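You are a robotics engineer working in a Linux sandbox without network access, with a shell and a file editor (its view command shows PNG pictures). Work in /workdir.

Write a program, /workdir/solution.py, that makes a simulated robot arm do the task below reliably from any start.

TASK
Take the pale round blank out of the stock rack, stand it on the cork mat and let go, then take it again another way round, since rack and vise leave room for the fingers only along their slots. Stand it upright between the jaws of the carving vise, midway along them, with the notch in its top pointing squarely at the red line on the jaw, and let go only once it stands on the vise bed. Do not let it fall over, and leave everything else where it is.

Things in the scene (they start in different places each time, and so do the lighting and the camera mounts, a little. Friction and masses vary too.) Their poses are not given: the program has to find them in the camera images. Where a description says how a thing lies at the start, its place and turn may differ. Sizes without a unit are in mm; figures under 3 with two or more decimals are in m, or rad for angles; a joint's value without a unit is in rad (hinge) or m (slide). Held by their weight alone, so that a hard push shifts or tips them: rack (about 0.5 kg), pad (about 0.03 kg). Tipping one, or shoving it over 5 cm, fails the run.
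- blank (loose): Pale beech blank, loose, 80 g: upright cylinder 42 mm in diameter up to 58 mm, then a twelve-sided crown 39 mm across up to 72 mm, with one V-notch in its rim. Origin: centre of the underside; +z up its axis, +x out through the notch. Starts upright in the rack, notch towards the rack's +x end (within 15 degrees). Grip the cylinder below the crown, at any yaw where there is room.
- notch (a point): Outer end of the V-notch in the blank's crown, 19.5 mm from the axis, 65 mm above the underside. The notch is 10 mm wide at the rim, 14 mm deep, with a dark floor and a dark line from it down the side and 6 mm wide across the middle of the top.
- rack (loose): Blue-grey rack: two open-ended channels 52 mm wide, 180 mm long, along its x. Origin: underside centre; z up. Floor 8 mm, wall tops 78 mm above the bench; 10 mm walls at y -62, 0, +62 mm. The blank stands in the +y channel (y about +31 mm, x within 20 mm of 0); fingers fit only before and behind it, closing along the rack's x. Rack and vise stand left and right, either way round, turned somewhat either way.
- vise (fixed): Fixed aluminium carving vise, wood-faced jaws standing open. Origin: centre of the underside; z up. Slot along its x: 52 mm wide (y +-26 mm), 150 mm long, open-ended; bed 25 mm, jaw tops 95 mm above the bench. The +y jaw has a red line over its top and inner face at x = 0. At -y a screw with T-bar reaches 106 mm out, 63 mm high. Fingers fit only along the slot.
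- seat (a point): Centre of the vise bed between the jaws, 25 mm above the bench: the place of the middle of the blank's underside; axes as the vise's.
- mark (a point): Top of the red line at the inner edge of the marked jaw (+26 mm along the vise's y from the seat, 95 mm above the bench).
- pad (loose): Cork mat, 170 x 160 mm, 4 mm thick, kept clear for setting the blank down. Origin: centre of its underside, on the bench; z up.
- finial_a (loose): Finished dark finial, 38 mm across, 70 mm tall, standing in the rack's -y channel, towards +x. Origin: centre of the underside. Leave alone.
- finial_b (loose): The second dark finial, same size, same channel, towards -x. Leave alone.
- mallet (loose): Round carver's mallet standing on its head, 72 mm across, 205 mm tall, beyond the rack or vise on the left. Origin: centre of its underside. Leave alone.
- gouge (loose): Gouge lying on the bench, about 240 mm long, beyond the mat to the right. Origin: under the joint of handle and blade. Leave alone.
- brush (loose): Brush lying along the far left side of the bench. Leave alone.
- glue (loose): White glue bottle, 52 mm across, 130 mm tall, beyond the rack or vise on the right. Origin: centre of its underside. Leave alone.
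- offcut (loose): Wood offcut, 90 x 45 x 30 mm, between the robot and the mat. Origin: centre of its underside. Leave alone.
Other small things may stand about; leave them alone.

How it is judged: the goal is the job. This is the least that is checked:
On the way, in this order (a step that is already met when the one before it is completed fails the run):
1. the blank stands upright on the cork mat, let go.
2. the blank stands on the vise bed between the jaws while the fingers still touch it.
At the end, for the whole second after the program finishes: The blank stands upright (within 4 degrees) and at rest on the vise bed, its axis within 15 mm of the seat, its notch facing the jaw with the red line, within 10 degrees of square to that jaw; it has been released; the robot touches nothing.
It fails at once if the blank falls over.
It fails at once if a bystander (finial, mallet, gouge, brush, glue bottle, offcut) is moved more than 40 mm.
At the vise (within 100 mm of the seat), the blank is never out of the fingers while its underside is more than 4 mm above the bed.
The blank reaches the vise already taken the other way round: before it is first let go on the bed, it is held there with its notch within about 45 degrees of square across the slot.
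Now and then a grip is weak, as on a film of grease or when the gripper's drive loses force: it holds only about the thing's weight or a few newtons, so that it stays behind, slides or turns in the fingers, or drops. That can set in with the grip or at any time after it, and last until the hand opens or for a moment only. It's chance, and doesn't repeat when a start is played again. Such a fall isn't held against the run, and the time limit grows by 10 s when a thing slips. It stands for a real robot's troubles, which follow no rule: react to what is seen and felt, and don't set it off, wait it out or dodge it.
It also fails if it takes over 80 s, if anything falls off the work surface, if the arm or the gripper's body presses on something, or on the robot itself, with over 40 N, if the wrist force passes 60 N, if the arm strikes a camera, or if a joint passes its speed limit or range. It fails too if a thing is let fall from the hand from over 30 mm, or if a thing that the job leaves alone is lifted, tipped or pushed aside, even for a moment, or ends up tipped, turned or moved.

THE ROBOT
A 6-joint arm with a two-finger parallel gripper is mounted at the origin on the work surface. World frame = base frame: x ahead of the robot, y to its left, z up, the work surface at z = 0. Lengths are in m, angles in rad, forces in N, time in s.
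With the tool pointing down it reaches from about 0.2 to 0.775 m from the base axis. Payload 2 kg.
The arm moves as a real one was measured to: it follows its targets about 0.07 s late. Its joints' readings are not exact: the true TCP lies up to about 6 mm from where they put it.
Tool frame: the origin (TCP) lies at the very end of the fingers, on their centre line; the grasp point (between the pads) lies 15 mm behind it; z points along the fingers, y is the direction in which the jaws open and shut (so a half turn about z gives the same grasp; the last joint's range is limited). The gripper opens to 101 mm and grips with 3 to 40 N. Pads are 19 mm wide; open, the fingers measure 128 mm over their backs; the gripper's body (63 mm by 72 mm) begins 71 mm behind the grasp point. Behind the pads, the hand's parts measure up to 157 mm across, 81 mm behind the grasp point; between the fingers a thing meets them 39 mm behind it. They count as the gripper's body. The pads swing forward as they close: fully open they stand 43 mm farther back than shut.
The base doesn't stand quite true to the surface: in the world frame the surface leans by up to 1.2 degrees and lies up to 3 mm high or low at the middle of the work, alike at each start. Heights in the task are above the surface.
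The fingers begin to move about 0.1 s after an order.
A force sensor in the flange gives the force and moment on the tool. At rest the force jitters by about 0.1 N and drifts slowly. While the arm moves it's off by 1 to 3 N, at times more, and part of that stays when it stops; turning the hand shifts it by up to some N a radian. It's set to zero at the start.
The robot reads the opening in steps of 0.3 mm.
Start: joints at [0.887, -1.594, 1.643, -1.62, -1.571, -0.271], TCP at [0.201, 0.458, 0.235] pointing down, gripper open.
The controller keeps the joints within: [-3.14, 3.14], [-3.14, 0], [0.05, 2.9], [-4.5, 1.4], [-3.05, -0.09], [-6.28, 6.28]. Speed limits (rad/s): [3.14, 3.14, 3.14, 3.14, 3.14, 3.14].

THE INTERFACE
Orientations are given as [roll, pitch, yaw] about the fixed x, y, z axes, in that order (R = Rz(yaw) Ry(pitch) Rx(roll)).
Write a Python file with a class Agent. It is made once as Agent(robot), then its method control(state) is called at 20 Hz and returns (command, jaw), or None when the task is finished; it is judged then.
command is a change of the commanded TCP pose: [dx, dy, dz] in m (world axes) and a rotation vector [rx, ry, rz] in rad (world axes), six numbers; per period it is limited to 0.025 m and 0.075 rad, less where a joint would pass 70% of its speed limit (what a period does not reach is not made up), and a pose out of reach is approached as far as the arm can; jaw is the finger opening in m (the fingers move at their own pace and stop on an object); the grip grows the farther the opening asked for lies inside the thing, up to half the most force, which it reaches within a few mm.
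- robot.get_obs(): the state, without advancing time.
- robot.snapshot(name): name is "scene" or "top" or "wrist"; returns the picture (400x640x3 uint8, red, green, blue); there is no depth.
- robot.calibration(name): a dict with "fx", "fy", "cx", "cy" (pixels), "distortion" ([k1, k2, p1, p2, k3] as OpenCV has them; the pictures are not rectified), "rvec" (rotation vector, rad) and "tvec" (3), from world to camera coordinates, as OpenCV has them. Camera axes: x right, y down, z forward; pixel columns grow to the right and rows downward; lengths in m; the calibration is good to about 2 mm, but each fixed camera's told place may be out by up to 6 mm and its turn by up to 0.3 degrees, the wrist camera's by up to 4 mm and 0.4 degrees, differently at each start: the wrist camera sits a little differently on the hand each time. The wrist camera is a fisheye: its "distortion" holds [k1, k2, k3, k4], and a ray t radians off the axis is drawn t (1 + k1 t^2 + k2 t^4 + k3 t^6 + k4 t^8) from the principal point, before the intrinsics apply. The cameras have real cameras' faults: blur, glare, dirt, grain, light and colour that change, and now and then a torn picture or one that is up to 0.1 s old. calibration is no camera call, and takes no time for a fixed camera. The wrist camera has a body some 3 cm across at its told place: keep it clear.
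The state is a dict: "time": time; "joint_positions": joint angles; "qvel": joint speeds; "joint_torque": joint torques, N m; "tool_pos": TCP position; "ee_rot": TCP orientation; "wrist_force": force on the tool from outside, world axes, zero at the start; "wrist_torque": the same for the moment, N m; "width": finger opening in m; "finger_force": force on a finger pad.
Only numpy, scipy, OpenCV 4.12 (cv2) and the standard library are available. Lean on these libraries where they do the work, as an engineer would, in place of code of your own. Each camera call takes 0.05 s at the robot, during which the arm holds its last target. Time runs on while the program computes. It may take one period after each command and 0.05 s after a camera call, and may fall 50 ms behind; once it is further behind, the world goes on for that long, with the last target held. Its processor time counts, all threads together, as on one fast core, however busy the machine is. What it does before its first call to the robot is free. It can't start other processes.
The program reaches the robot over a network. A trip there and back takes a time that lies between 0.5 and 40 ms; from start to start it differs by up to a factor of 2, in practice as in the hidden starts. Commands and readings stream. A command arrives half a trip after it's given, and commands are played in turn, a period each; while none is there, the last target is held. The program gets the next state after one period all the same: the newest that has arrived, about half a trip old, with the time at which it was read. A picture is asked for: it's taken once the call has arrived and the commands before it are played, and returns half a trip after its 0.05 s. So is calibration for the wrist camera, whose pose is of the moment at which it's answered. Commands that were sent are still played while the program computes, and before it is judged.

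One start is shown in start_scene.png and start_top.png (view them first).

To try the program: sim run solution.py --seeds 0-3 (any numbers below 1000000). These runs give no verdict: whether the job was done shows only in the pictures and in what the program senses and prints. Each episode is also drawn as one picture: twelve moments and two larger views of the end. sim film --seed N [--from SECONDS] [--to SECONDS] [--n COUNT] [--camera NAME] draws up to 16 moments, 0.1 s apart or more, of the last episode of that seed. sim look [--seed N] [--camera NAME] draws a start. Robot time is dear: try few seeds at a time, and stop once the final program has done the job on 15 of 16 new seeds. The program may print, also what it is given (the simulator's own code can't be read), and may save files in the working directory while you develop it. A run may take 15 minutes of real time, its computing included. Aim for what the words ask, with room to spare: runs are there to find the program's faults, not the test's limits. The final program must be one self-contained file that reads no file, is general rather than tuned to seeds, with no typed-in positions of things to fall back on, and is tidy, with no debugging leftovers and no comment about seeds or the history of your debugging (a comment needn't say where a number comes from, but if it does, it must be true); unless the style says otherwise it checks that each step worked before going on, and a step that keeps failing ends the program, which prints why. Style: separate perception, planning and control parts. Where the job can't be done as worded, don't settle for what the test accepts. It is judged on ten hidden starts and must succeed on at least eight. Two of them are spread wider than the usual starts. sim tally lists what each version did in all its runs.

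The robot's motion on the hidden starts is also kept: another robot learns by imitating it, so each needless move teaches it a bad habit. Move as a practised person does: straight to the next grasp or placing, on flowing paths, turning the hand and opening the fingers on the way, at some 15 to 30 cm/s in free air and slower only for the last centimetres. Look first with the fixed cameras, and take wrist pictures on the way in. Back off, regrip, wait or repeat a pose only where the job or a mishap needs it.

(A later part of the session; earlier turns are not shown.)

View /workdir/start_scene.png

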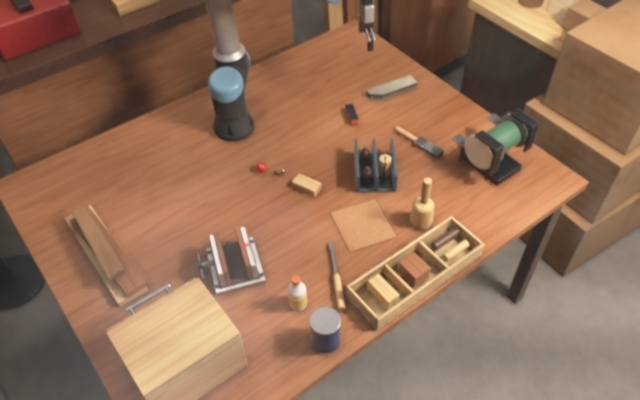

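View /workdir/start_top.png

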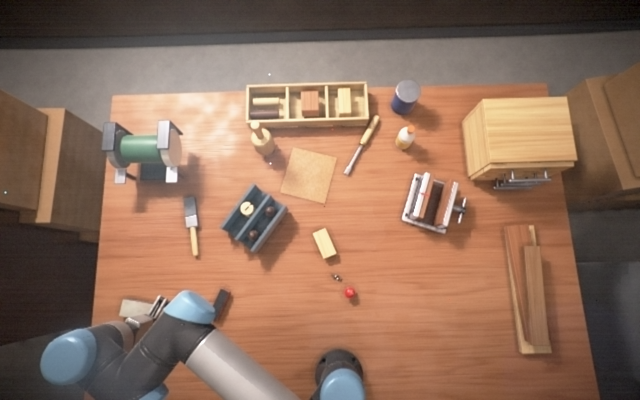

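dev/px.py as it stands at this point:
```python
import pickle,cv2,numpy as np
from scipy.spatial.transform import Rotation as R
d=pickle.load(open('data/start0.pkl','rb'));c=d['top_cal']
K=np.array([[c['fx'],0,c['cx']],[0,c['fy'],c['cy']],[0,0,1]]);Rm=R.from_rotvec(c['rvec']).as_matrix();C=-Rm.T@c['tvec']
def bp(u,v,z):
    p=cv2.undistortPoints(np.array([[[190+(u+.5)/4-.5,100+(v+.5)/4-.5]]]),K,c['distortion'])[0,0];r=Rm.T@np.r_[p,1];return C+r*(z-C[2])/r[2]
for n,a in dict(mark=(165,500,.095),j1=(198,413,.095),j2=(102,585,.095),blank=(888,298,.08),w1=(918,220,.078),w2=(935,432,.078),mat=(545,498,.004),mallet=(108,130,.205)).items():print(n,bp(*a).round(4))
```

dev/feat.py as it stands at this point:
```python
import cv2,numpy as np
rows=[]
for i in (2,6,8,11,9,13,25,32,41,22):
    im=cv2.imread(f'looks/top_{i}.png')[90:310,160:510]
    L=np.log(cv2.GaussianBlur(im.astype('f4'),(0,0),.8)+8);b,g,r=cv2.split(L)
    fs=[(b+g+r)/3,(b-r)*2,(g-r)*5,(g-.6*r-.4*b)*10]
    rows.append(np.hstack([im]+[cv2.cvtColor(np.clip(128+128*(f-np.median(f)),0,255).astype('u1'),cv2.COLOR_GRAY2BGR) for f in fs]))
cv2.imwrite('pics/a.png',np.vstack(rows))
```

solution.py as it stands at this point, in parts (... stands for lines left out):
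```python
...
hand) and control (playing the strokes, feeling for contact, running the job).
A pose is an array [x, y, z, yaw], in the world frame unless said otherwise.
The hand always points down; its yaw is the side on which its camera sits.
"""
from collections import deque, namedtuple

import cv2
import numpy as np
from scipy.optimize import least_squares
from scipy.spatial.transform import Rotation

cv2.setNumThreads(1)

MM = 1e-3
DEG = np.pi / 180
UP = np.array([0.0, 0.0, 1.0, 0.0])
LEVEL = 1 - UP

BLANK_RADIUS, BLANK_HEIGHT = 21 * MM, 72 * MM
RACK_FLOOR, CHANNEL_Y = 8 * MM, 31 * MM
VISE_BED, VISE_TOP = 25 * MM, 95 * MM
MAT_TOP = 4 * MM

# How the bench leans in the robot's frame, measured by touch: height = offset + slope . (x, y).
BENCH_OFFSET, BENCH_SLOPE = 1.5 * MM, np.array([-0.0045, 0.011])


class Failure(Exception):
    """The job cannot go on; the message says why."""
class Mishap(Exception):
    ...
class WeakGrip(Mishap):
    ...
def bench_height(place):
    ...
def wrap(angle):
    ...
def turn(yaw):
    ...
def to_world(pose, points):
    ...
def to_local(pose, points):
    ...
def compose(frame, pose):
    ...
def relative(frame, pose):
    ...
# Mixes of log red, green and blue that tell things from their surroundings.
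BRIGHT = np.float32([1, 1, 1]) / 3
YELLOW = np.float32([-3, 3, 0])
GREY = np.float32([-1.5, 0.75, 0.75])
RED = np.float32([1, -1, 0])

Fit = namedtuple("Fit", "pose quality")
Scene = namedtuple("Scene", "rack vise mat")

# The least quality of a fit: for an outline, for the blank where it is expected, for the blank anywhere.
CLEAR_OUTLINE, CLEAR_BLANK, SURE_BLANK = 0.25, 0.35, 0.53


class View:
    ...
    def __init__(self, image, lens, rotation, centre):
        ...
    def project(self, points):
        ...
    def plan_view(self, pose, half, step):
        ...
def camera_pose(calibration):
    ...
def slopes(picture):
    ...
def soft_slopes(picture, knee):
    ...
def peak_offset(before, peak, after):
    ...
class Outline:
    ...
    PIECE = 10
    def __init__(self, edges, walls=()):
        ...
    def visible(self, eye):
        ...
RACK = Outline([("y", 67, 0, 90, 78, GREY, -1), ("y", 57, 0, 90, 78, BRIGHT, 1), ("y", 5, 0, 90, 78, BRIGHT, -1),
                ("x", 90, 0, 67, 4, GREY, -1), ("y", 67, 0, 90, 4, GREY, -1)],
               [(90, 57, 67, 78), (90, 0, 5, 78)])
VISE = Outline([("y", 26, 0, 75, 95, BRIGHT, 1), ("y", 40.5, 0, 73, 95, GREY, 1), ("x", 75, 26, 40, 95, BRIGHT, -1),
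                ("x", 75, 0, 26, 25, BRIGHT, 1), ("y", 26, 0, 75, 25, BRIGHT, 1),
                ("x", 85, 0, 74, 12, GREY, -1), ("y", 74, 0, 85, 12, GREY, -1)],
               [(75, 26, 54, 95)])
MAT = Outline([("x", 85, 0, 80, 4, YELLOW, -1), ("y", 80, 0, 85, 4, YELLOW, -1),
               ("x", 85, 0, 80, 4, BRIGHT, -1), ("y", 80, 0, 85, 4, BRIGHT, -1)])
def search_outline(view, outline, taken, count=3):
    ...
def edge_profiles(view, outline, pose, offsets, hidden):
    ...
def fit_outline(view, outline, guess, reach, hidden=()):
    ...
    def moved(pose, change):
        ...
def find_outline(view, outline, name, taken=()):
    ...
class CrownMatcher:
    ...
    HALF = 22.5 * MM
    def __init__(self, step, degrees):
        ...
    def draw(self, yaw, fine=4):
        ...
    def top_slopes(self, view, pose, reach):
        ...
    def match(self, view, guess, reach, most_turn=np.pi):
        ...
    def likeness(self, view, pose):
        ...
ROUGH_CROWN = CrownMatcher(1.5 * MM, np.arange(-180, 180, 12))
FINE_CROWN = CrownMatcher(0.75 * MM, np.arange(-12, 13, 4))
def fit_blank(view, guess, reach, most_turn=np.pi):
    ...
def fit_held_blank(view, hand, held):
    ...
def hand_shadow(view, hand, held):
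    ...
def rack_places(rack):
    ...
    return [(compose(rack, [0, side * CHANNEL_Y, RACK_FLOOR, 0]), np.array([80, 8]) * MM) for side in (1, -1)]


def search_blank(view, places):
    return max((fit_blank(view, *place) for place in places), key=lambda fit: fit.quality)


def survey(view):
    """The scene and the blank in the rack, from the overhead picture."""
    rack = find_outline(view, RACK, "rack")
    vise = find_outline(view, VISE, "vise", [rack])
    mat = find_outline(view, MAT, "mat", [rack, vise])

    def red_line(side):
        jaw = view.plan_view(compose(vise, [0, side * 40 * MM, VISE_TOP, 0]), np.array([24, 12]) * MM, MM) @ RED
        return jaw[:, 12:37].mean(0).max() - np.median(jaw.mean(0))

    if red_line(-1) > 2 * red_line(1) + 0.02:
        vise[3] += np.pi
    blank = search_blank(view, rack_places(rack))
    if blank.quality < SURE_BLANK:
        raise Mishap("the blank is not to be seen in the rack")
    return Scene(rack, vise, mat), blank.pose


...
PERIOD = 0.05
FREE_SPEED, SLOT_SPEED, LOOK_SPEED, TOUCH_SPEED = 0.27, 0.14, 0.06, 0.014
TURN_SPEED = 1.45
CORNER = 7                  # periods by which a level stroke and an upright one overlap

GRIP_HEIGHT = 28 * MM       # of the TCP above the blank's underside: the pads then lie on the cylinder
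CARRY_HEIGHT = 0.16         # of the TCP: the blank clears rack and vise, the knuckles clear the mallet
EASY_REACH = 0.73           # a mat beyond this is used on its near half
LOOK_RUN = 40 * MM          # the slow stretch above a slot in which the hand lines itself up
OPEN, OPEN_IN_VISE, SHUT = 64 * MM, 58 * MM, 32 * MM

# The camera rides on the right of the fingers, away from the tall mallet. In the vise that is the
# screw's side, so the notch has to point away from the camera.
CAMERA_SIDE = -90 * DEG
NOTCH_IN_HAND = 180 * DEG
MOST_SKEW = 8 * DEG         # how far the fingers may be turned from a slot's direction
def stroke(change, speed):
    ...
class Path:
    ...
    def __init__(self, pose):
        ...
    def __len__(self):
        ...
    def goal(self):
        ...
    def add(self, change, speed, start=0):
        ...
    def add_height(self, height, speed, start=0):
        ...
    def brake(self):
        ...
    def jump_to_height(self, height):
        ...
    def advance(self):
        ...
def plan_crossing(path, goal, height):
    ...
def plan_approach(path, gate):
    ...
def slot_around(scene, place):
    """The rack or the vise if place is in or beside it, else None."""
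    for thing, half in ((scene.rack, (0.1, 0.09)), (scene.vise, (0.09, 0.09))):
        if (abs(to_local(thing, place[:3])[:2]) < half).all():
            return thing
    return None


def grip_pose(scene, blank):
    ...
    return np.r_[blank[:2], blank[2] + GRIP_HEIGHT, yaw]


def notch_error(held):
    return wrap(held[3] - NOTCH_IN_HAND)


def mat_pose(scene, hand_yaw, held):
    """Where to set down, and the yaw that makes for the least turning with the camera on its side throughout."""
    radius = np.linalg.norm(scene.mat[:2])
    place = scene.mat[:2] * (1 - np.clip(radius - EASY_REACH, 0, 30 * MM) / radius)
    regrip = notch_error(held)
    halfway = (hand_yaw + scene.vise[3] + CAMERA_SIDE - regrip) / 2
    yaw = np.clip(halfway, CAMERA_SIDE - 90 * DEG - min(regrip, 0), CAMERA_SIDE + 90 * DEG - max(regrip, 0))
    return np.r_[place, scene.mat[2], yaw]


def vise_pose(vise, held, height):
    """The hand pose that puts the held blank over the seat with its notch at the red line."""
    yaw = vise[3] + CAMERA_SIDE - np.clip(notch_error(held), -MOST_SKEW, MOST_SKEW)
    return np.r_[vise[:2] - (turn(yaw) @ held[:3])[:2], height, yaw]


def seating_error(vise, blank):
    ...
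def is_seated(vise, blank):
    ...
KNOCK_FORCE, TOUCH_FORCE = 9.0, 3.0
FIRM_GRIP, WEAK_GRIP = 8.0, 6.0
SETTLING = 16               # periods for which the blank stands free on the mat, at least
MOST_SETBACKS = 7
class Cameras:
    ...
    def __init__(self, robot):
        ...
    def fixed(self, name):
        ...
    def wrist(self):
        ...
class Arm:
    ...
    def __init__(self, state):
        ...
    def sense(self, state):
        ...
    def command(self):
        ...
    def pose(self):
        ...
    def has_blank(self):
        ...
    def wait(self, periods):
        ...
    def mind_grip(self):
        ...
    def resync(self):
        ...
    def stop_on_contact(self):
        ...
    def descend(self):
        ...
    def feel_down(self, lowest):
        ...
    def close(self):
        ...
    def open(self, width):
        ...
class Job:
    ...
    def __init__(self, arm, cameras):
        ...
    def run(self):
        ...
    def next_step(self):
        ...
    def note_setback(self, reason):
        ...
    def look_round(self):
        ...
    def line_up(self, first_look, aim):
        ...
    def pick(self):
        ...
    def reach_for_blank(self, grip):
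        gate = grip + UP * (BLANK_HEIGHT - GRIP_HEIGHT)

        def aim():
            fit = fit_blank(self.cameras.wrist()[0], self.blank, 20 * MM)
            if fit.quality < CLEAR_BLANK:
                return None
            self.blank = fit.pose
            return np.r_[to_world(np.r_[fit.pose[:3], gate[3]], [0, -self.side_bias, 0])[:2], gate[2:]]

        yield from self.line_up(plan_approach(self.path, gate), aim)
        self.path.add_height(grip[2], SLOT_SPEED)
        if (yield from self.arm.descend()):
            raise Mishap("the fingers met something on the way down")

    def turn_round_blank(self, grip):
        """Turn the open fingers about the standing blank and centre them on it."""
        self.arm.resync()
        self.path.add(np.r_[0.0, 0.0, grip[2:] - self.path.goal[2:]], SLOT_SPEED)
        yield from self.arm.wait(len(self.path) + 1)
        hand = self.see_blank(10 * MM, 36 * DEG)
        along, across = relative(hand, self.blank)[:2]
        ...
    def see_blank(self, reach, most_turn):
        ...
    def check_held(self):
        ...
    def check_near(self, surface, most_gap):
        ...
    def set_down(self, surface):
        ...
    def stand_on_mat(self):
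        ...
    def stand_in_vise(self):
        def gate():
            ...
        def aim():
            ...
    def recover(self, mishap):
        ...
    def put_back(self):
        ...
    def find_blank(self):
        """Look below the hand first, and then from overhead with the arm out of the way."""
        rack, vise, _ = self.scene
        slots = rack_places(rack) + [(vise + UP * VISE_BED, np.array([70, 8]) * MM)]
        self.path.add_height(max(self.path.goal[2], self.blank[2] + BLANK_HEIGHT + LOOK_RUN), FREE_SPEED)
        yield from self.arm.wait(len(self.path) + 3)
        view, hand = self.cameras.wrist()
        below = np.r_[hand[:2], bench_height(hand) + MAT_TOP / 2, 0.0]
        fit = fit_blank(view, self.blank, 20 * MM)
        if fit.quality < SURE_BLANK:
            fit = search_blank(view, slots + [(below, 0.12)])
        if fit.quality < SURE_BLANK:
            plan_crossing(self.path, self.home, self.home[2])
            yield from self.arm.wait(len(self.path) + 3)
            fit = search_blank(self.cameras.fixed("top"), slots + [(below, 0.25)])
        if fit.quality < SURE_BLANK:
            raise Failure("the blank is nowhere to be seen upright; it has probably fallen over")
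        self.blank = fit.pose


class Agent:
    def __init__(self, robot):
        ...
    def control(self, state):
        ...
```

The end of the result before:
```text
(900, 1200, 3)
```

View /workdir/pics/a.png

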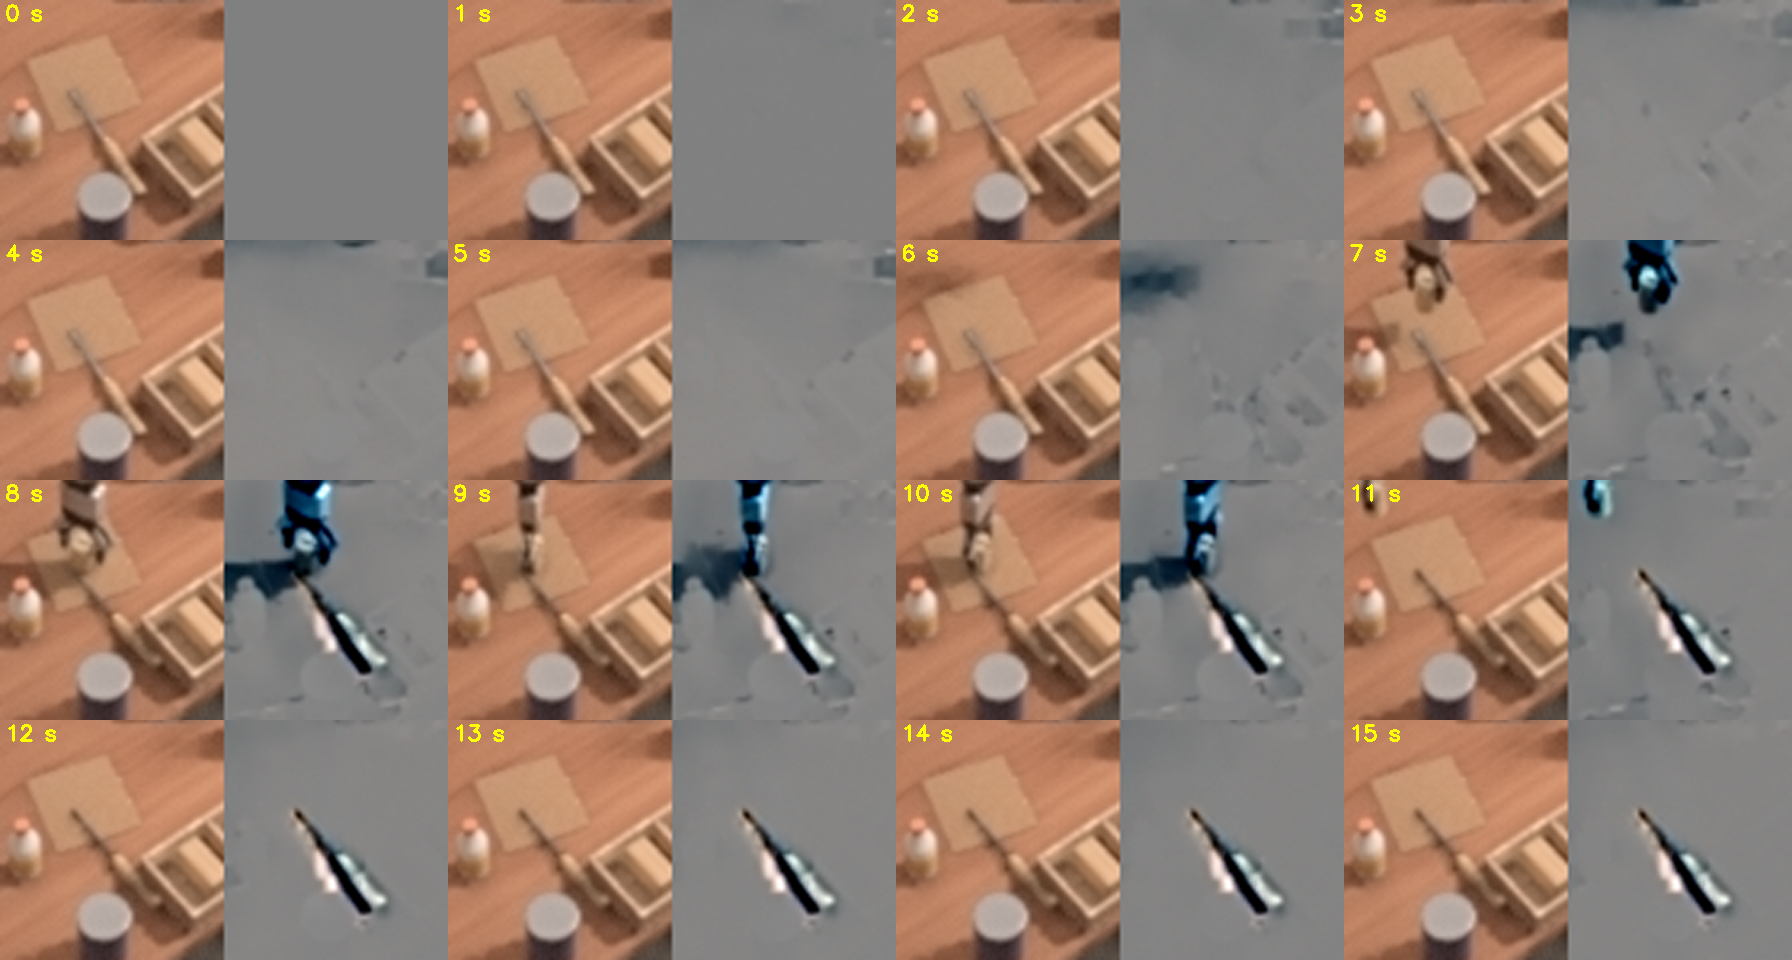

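```bash
cd /workdir; cp pics/look_71.png looks/top_1002.png; for s in 1000 1003 1008; do mv $(sim look --seed $s --camera top | sed 's/picture: //') looks/top_$s.png; done
python3 - <<'E'
s=open('solution.py').read()
def rep(a,b):
    global s
    assert s.count(a)==1,(s.count(a),a); s=s.replace(a,b)
rep('''import numpy as np
from scipy.optimize import least_squares
''','''import numpy as np
from scipy.ndimage import median_filter
from scipy.optimize import least_squares
from scipy.spatial import KDTree
''')
rep('Scene = namedtuple("Scene", "rack vise mat")','Scene = namedtuple("Scene", "rack vise mat clutter")      # three poses, and points in the mat\'s frame')
rep('''def survey(view):''','''def find_clutter(view, mat):
    """Points, in the mat's frame, where something that is not cork lies on it, such as the gouge's blade."""
    step, half = 3 * MM, 72 * MM
    grey = cv2.GaussianBlur(view.plan_view(mat + UP * MAT_TOP, half, step) @ GREY, (0, 0), 1)
    oddness = abs(grey - median_filter(grey, 19, mode="reflect"))
    odd = oddness > max(7 * np.median(oddness), 0.035)
    odd = cv2.morphologyEx(np.uint8(odd), cv2.MORPH_OPEN, np.ones((2, 2), np.uint8))
    return np.argwhere(odd)[:, ::-1] * step - half


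def survey(view):''')
rep("return Scene(rack, vise, mat), blank.pose","return Scene(rack, vise, mat, find_clutter(view, mat)), blank.pose")
a=s.index("def mat_pose");b=s.index("def vise_pose")
s=s[:a]+'''def free_spot(scene):
    """The place on the mat nearest its middle that leaves room for the blank and for the turning fingers."""
    axis = np.arange(-45, 46, 3) * MM
    offsets = np.stack(np.meshgrid(axis, axis, 0.0), -1).reshape(-1, 3)
    places = to_world(scene.mat, offsets)
    shortfalls = [np.linalg.norm(places[:, :2], axis=1) - EASY_REACH]
    if len(scene.clutter):
        shortfalls.append(BLANK_ROOM - KDTree(scene.clutter).query(offsets[:, :2])[0])
    for thing, half in ((scene.rack, RACK_HALF), (scene.vise, VISE_HALF)):
        beyond = np.maximum(abs(to_local(thing, places)[:, :2]) - half, 0)
        shortfalls.append(FINGER_ROOM - np.linalg.norm(beyond, axis=1))
    # Beyond the mat stand tall things, so a shift towards the robot costs least.
    shifts = places - scene.mat[:3]
    cost = np.maximum(shortfalls, 0).sum(0) + 0.25 * np.linalg.norm(shifts, axis=1) + 0.15 * shifts[:, 0]
    return places[cost.argmin()]


def mat_pose(scene, hand_yaw, held):
    """Where to set down, and the yaw that makes for the least turning with the camera on its side throughout."""
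    regrip = notch_error(held)
    halfway = (hand_yaw + scene.vise[3] + CAMERA_SIDE - regrip) / 2
    yaw = np.clip(halfway, CAMERA_SIDE - 90 * DEG - min(regrip, 0), CAMERA_SIDE + 90 * DEG - max(regrip, 0))
    return np.r_[free_spot(scene), yaw]


'''+s[b:]
rep('''EASY_REACH = 0.73           # a mat beyond this is used on its near half
''','''EASY_REACH = 0.73           # from the base's axis
BLANK_ROOM = 50 * MM        # from the blank's axis to anything that lies on the mat
FINGER_ROOM = 70 * MM       # from the blank's axis to the rack or the vise while the fingers turn
''')
rep('''MAT_TOP = 4 * MM
''','''RACK_HALF, VISE_HALF = np.array([90, 67]) * MM, np.array([85, 74]) * MM
MAT_TOP = 4 * MM
''')
rep('''    for thing, half in ((scene.rack, (0.1, 0.09)), (scene.vise, (0.09, 0.09))):
        if (abs(to_local(thing, place[:3])[:2]) < half).all():''','''    for thing, half in ((scene.rack, RACK_HALF), (scene.vise, VISE_HALF)):
        if (abs(to_local(thing, place[:3])[:2]) < half + 15 * MM).all():''')
rep('''        rack, vise, _ = self.scene
        slots = rack_places(rack) + [(vise + UP * VISE_BED, np.array([70, 8]) * MM)]''','''        slots = rack_places(self.scene.rack) + [(self.scene.vise + UP * VISE_BED, np.array([70, 8]) * MM)]''')
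rep('''        yield from self.line_up(plan_approach(self.path, gate), aim)
        self.path.add_height(grip[2], SLOT_SPEED)
''','''        yield from self.line_up(plan_approach(self.path, gate), aim)
        if self.held is None:
            # Before the first grip, the fixed camera is off for the whole scene much as it was for the blank.
            error = np.r_[self.blank[:2] - grip[:2], 0.0, 0.0]
            self.scene = Scene(*(pose + error for pose in self.scene[:3]), self.scene.clutter)
        self.path.add_height(grip[2], SLOT_SPEED)
''')
open('solution.py','w').write(s)
E
cat > dev/t7.py <<'E'
import sys,pickle,time,glob;sys.path.insert(0,'.')
from solution import *
cal=pickle.load(open('data/start0.pkl','rb'))['top_cal'];T=[]
ids=sorted(int(f.split('_')[1][:-4]) for f in glob.glob('looks/top_*.png'))
for i in ids:
    im=cv2.imread(f'looks/top_{i}.png');v=View(im[...,::-1],cal,*camera_pose(cal));s,b=survey(v)
    o=np.clip(np.exp(v.plan_view(s.mat+UP*.004,.12,.0015))-12,0,255).astype('u1')[...,::-1].copy();px=lambda p:tuple(int(round(x/.0015+80)) for x in p[:2])
    for p in s.clutter:cv2.circle(o,px(p),0,(0,0,255))
    t=time.process_time();f=free_spot(s);t=time.process_time()-t
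    cv2.circle(o,px(to_local(s.mat,f)),14,(0,255,0));cv2.putText(o,str(i),(2,12),0,.45,(255,0,0));T.append(o)
print(t);T+=[T[0]*0]*(-len(T)%11)
cv2.imwrite('pics/a.png',np.vstack([np.hstack(T[i:i+11]) for i in range(0,len(T),11)]))
E
OPENBLAS_NUM_THREADS=1 python3 dev/t7.py
```

View /workdir/pics/a.png

```text
0.0009769649999995522
```

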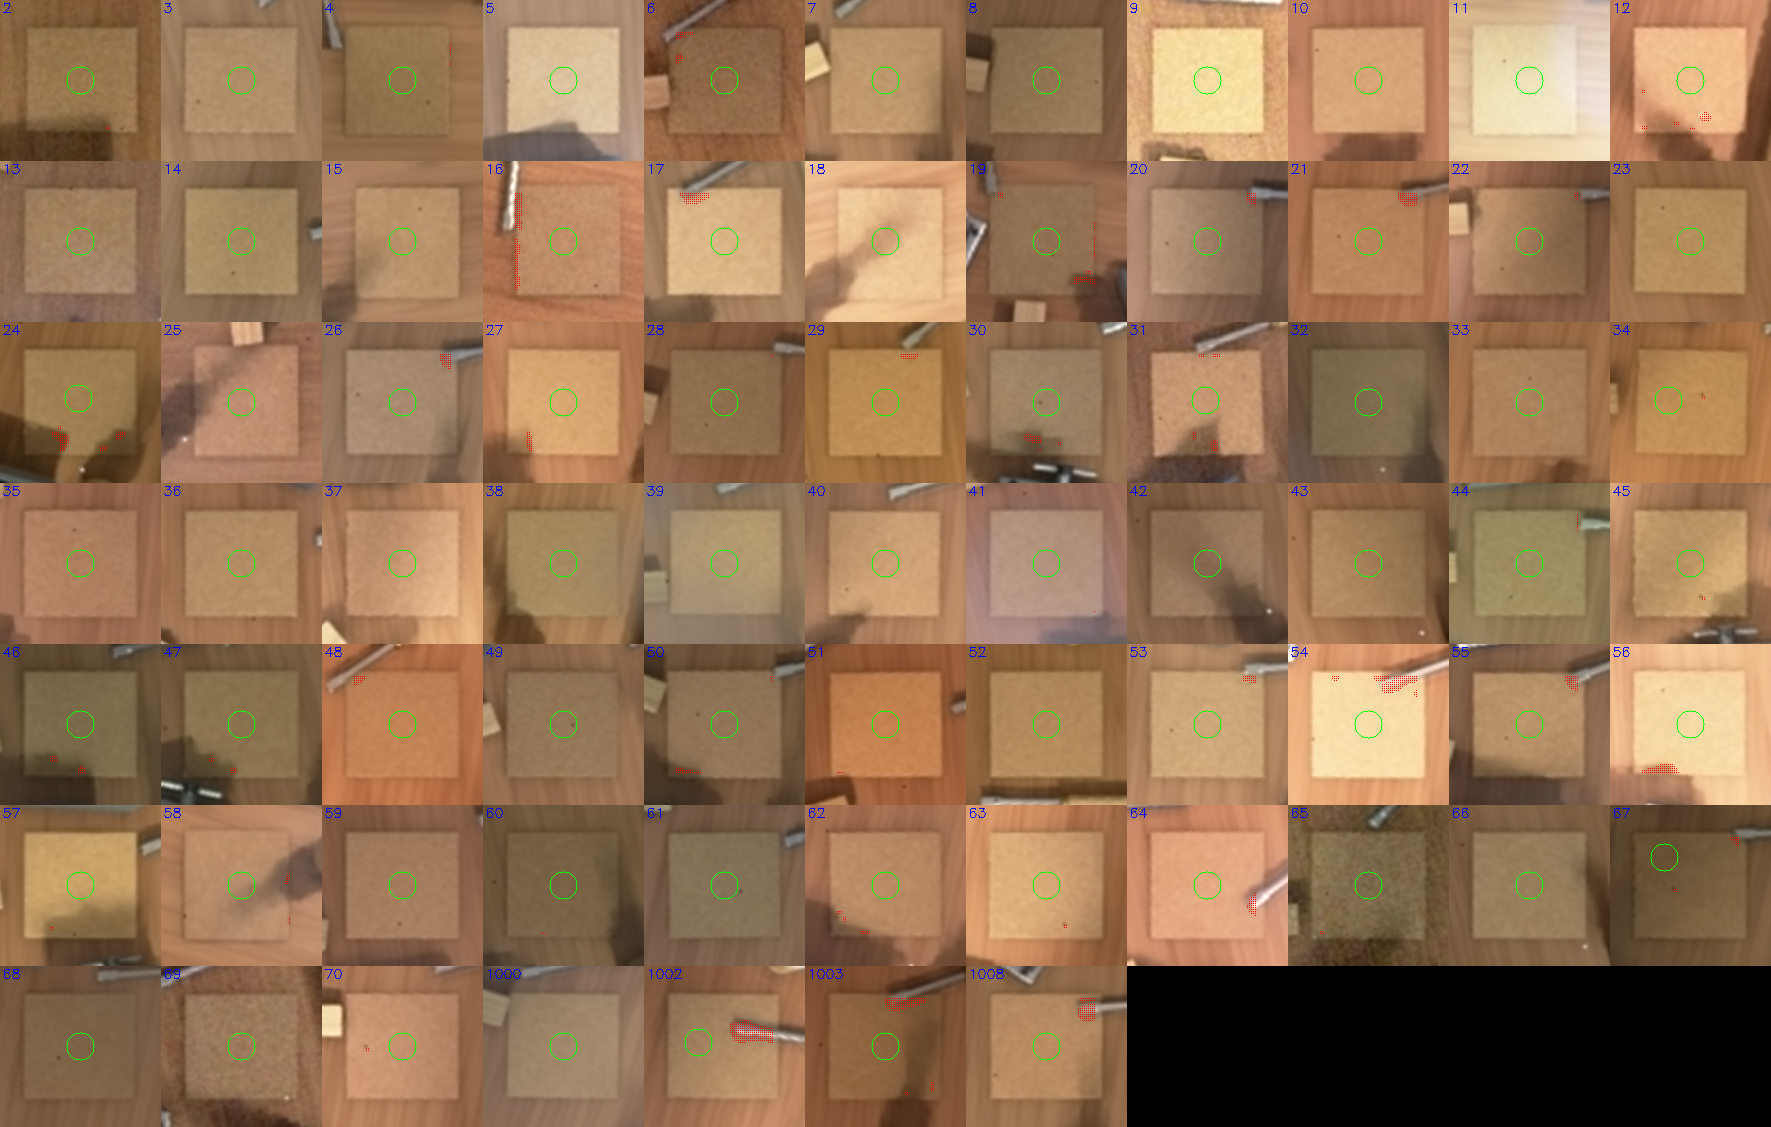

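```bash
cd /workdir; sed -i 's/np.ones((2, 2), np.uint8)/np.ones((4, 4), np.uint8)/' solution.py; OPENBLAS_NUM_THREADS=1 python3 dev/t7.py; sim run solution.py --seeds 1002; sim tally | tail -1
```

View /workdir/pics/a.png

```text
0.0009331959999983042
seed 1002: ran (16.29 s, 0.32 s of it while the program computed)
  peaks (forces smoothed over 0.04 s; joint_speed as a share of its limit): {'wrist_N': 10.25, 'joint_speed': 0.44}
  printed:
    The blank stands in the vise, 1.2 mm from the seat, its notch 0.2 degrees from square.
seed 1002 drawn, picture: /workdir/pics/film_46_1002.png
1 run
version 17, solution.py as it stands: 1 runs, on seeds 1002; peak wrist force 10 N, highest fall 0 mm, largest shift of a thing to be left alone 0 mm
```

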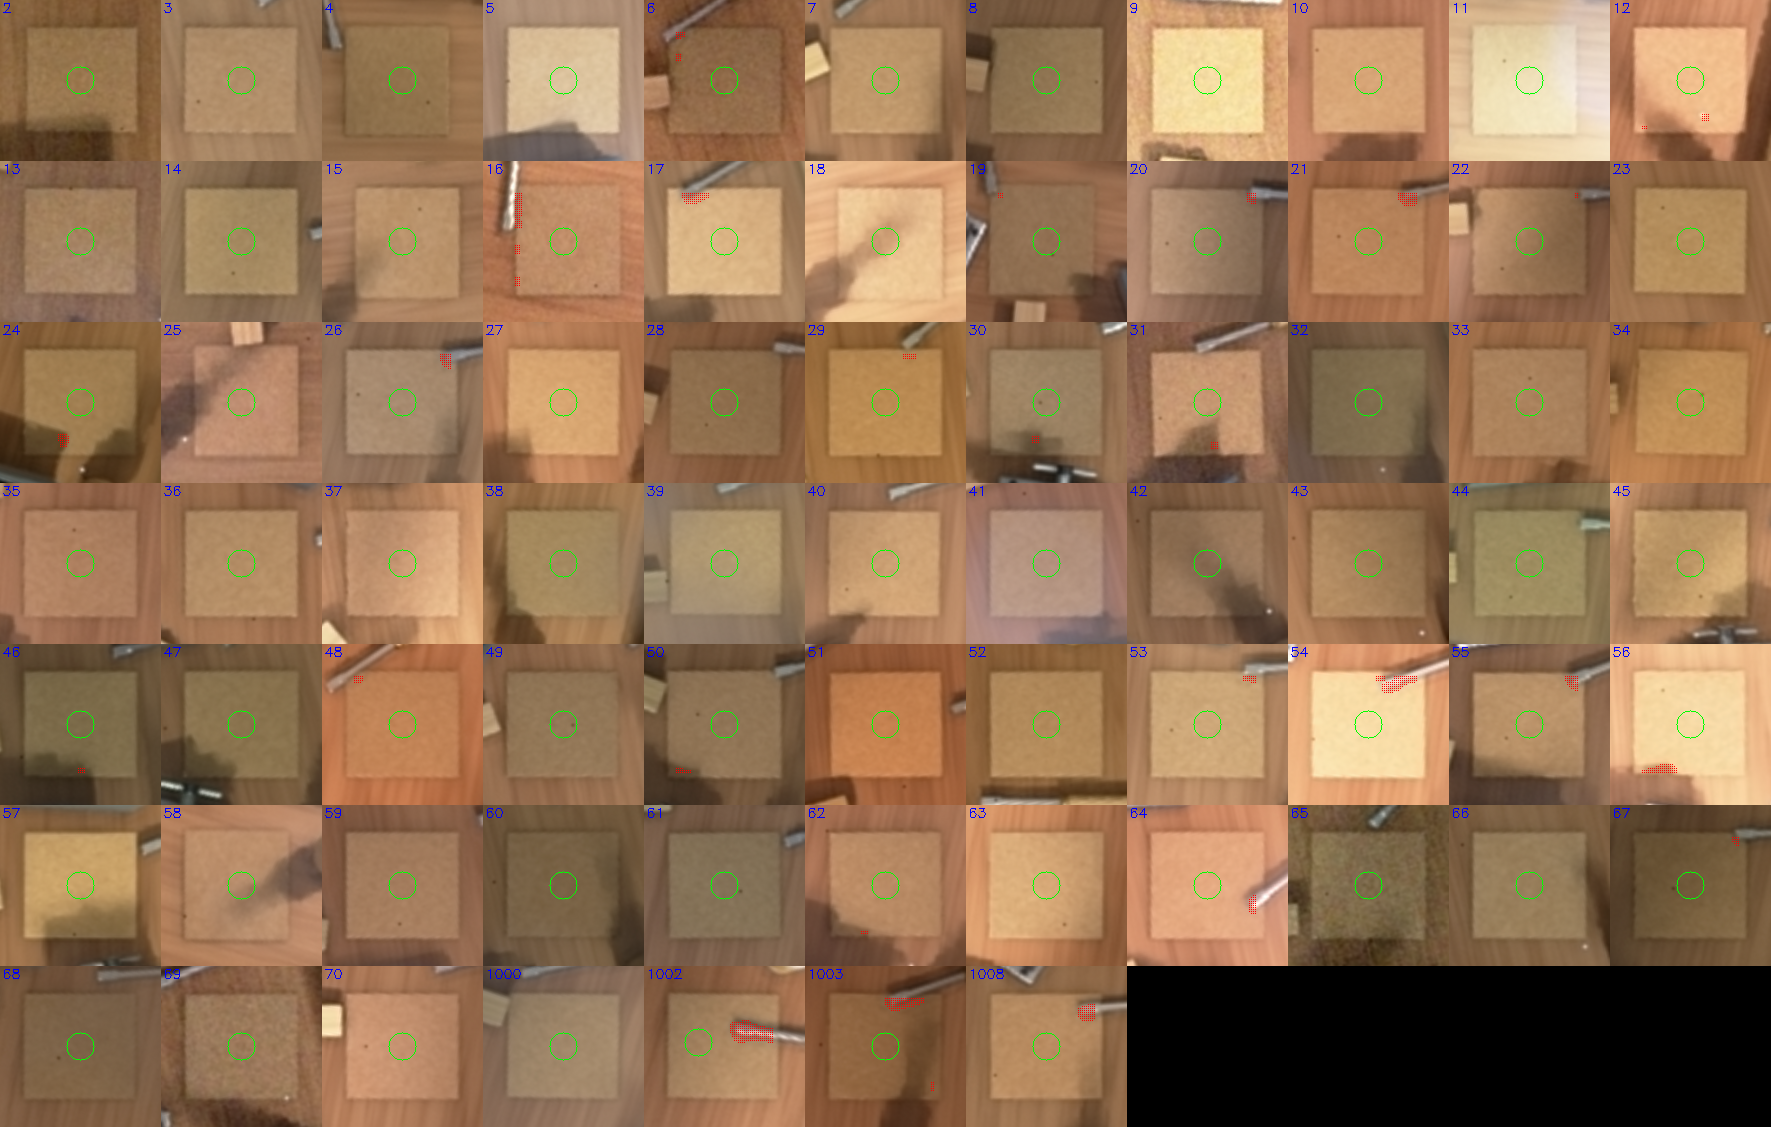

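```bash
cd /workdir; awk 'length>120' solution.py; python3 - <<'E'
import re,collections
s=open('solution.py').read();c=collections.Counter(re.findall(r'[A-Za-z_]\w+',s))
print('used once:',[n for n in set(re.findall(r'def (\w+)',s))|set(re.findall(r'\b[A-Z][A-Z_]{2,}\b',s)) if c[n]==1], 'seed' in s, len(s.splitlines()))
E
sed -n 1,85p solution.py; sim run solution.py --seeds 2000-2007 | grep -v drawn; sim tally | tail -1
```

```text
used once: ['MORPH_OPEN', '__len__', 'INTER_AREA', 'TM_CCORR', 'BORDER_REPLICATE'] False 913
"""Move the blank from the rack, by way of a regrip on the cork mat, into the vise.

Three parts: perception (pictures to poses), planning (poses to strokes of the
hand) and control (playing the strokes, feeling for contact, running the job).
A pose is an array [x, y, z, yaw], in the world frame unless said otherwise.
The hand always points down; its yaw is the side on which its camera sits.
"""
from collections import deque, namedtuple

import cv2
import numpy as np
from scipy.ndimage import median_filter
from scipy.optimize import least_squares
from scipy.spatial import KDTree
from scipy.spatial.transform import Rotation

cv2.setNumThreads(1)

MM = 1e-3
DEG = np.pi / 180
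UP = np.array([0.0, 0.0, 1.0, 0.0])
LEVEL = 1 - UP

BLANK_RADIUS, BLANK_HEIGHT = 21 * MM, 72 * MM
RACK_FLOOR, CHANNEL_Y = 8 * MM, 31 * MM
VISE_BED, VISE_TOP = 25 * MM, 95 * MM
RACK_HALF, VISE_HALF = np.array([90, 67]) * MM, np.array([85, 74]) * MM
MAT_TOP = 4 * MM

# How the bench leans in the robot's frame, measured by touch: height = offset + slope . (x, y).
BENCH_OFFSET, BENCH_SLOPE = 1.5 * MM, np.array([-0.0045, 0.011])


class Failure(Exception):
    """The job cannot go on; the message says why."""


class Mishap(Exception):
    """A step went wrong in a way that another try may mend."""


class WeakGrip(Mishap):
    """The grip weakened while the blank was still over the place it was taken from."""


def bench_height(place):
    return BENCH_OFFSET + BENCH_SLOPE @ place[:2]


def wrap(angle):
    return (angle + np.pi) % (2 * np.pi) - np.pi


def turn(yaw):
    return Rotation.from_rotvec([0.0, 0.0, yaw]).as_matrix()


def to_world(pose, points):
    return np.asarray(points) @ turn(pose[3]).T + pose[:3]


def to_local(pose, points):
    return (np.asarray(points) - pose[:3]) @ turn(pose[3])


def compose(frame, pose):
    """A pose given in frame, as a world pose."""
    return np.r_[to_world(frame, pose[:3]), frame[3] + pose[3]]


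def relative(frame, pose):
    """A world pose, as seen from frame."""
    return np.r_[to_local(frame, pose[:3]), wrap(pose[3] - frame[3])]


# ----------------------------------------------------------------- perception

# Mixes of log red, green and blue that tell things from their surroundings.
BRIGHT = np.float32([1, 1, 1]) / 3
YELLOW = np.float32([-3, 3, 0])
GREY = np.float32([-1.5, 0.75, 0.75])
RED = np.float32([1, -1, 0])

Fit = namedtuple("Fit", "pose quality")
Scene = namedtuple("Scene", "rack vise mat clutter")      # three poses, and points in the mat's frame
seed 2000: ran (15.48 s, 0.23 s of it while the program computed)
  peaks (forces smoothed over 0.04 s; joint_speed as a share of its limit): {'wrist_N': 16.37, 'joint_speed': 0.45}
  printed:
    The blank stands in the vise, 1.0 mm from the seat, its notch 0.3 degrees from square.
seed 2001: ran (15.88 s, 0.46 s of it while the program computed)
  peaks (forces smoothed over 0.04 s; joint_speed as a share of its limit): {'wrist_N': 12.12, 'joint_speed': 0.45}
  printed:
    The blank stands in the vise, 1.1 mm from the seat, its notch 0.4 degrees from square.
seed 2002: ran (16.47 s, 0.34 s of it while the program computed)
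  peaks (forces smoothed over 0.04 s; joint_speed as a share of its limit): {'wrist_N': 10.49, 'joint_speed': 0.45}
  printed:
    The blank stands in the vise, 0.6 mm from the seat, its notch 0.2 degrees from square.
seed 2003: ran (14.97 s, 0.24 s of it while the program computed)
  peaks (forces smoothed over 0.04 s; joint_speed as a share of its limit): {'wrist_N': 10.32, 'joint_speed': 0.45}
  printed:
    The blank stands in the vise, 0.8 mm from the seat, its notch 0.0 degrees from square.
seed 2004: ran (15.91 s, 0.34 s of it while the program computed)
  peaks (forces smoothed over 0.04 s; joint_speed as a share of its limit): {'wrist_N': 10.2, 'joint_speed': 0.45}
  printed:
    The blank stands in the vise, 0.4 mm from the seat, its notch 0.8 degrees from square.
seed 2005: ran (16.14 s, 0.4 s of it while the program computed)
  peaks (forces smoothed over 0.04 s; joint_speed as a share of its limit): {'wrist_N': 14.55, 'joint_speed': 0.22}
  printed:
    The blank stands in the vise, 0.8 mm from the seat, its notch 0.2 degrees from square.
seed 2006: ran (16.79 s, 0.29 s of it while the program computed)
  peaks (forces smoothed over 0.04 s; joint_speed as a share of its limit): {'wrist_N': 14.9, 'joint_speed': 0.5}
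  printed:
    The blank stands in the vise, 1.1 mm from the seat, its notch 1.1 degrees from square.
seed 2007: ran (16.8 s, 0.3 s of it while the program computed)
  peaks (forces smoothed over 0.04 s; joint_speed as a share of its limit): {'wrist_N': 10.56, 'joint_speed': 0.45}
  printed:
    The blank stands in the vise, 3.2 mm from the seat, its notch 0.2 degrees from square.
8 run
version 17, solution.py as it stands: 9 runs, on seeds 1002,2000-2007; peak wrist force 16 N, highest fall 0 mm, largest shift of a thing to be left alone 0 mm
```

```bash
cd /workdir; sim run solution.py --seeds 2008-2015 | grep -v drawn; sim tally | tail -1; python3 - <<'E'
import cv2,glob,numpy as np
T=[]
for s in range(2000,2016):
    im=cv2.imread(sorted(glob.glob(f'pics/film_*_{s}.png'))[-1])
    a=cv2.resize(im[835:945,250:370],None,fx=2,fy=2,interpolation=cv2.INTER_CUBIC);cv2.putText(a,str(s),(3,16),0,.6,(255,0,0),2)
    b=cv2.resize(im[225+50:225+200,900+50:900+260],(240,171),interpolation=cv2.INTER_CUBIC)
    c=cv2.resize(im[225+50:225+200,600+50:600+260],(240,171),interpolation=cv2.INTER_CUBIC)
    T.append(np.vstack([a,c]))
cv2.imwrite('pics/a.png',np.vstack([np.hstack(T[:8]),np.hstack(T[8:])]))
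E
```

View /workdir/pics/a.png

```text
seed 2008: ran (16.52 s, 0.39 s of it while the program computed)
  peaks (forces smoothed over 0.04 s; joint_speed as a share of its limit): {'wrist_N': 10.23, 'joint_speed': 0.35}
  printed:
    The blank stands in the vise, 0.9 mm from the seat, its notch 0.9 degrees from square.
seed 2009: ran (15.77 s, 0.17 s of it while the program computed)
  peaks (forces smoothed over 0.04 s; joint_speed as a share of its limit): {'wrist_N': 14.56, 'joint_speed': 0.44}
  printed:
    The blank stands in the vise, 0.8 mm from the seat, its notch 0.1 degrees from square.
seed 2010: ran (16.69 s, 0.27 s of it while the program computed)
  peaks (forces smoothed over 0.04 s; joint_speed as a share of its limit): {'wrist_N': 14.42, 'joint_speed': 0.46}
  printed:
    The blank stands in the vise, 0.5 mm from the seat, its notch 0.2 degrees from square.
seed 2011: ran (15.43 s, 0.49 s of it while the program computed)
  peaks (forces smoothed over 0.04 s; joint_speed as a share of its limit): {'wrist_N': 13.71, 'joint_speed': 0.44}
  printed:
    The blank stands in the vise, 0.5 mm from the seat, its notch 0.9 degrees from square.
seed 2012: ran (15.84 s, 0.23 s of it while the program computed)
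  peaks (forces smoothed over 0.04 s; joint_speed as a share of its limit): {'wrist_N': 15.84, 'joint_speed': 0.46}
  printed:
    The blank stands in the vise, 1.0 mm from the seat, its notch 0.3 degrees from square.
seed 2013: ran (14.85 s, 0.37 s of it while the program computed)
  peaks (forces smoothed over 0.04 s; joint_speed as a share of its limit): {'wrist_N': 13.33, 'joint_speed': 0.33}
  printed:
    The blank stands in the vise, 1.0 mm from the seat, its notch 0.4 degrees from square.
seed 2014: ran (16.77 s, 0.28 s of it while the program computed)
  peaks (forces smoothed over 0.04 s; joint_speed as a share of its limit): {'wrist_N': 12.72, 'joint_speed': 0.45}
  printed:
    The blank stands in the vise, 1.1 mm from the seat, its notch 0.1 degrees from square.
seed 2015: ran (17.32 s, 0.47 s of it while the program computed)
  peaks (forces smoothed over 0.04 s; joint_speed as a share of its limit): {'wrist_N': 9.52, 'joint_speed': 0.45}
  printed:
    The blank stands in the vise, 1.0 mm from the seat, its notch 0.8 degrees from square.
8 run
version 17, solution.py as it stands: 17 runs, on seeds 1002,2000-2015; peak wrist force 16 N, highest fall 0 mm, largest shift of a thing to be left alone 0 mm
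```

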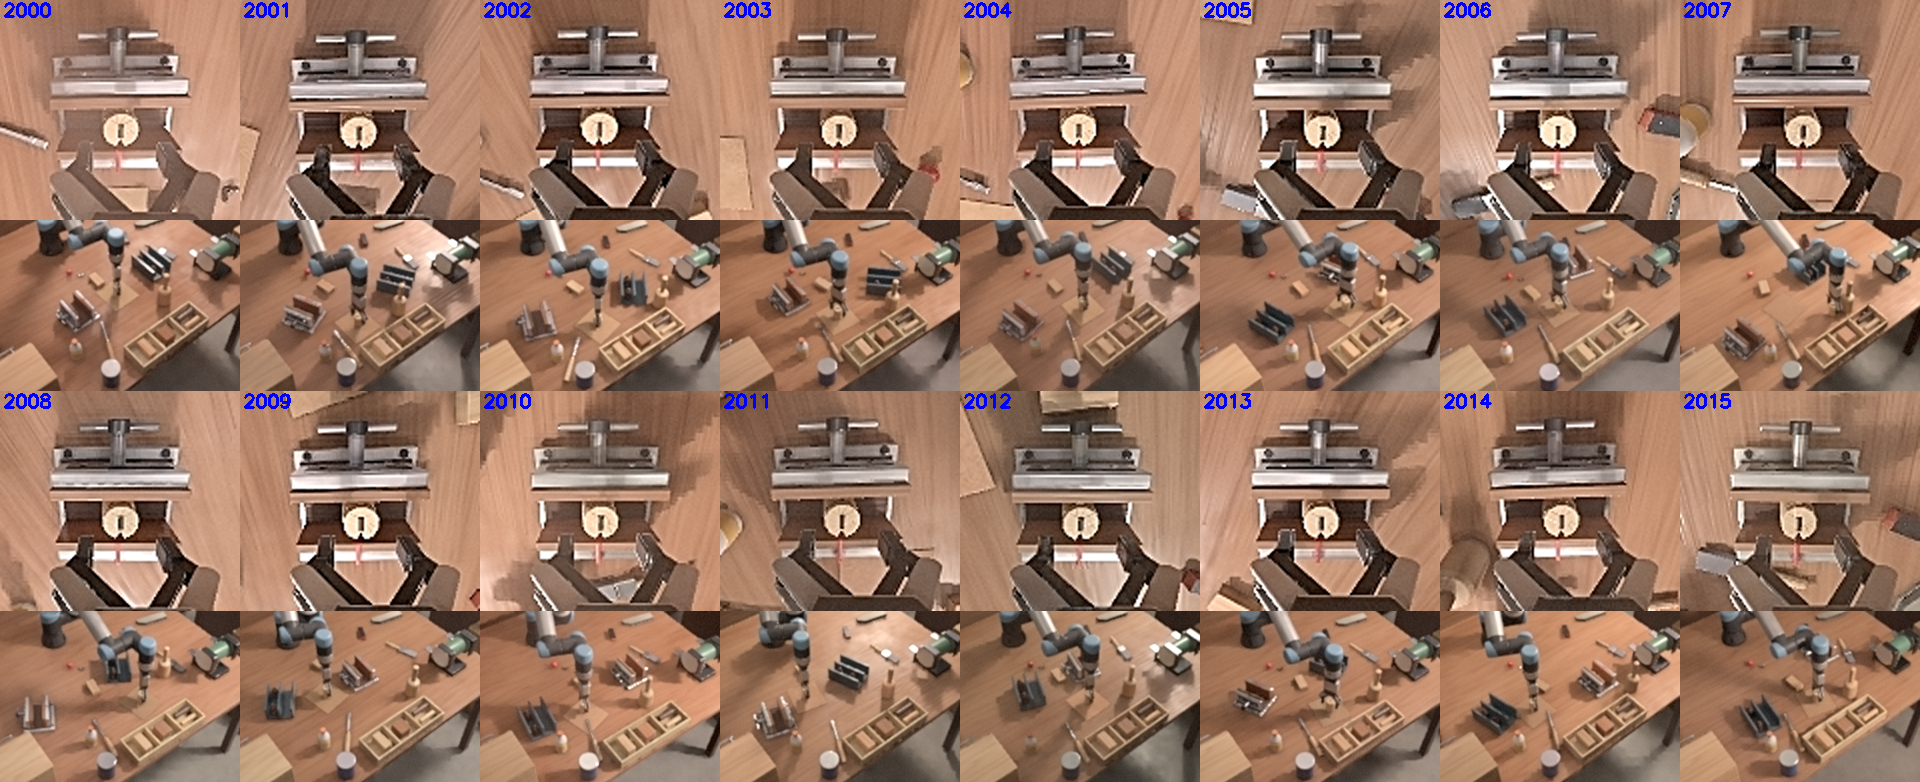

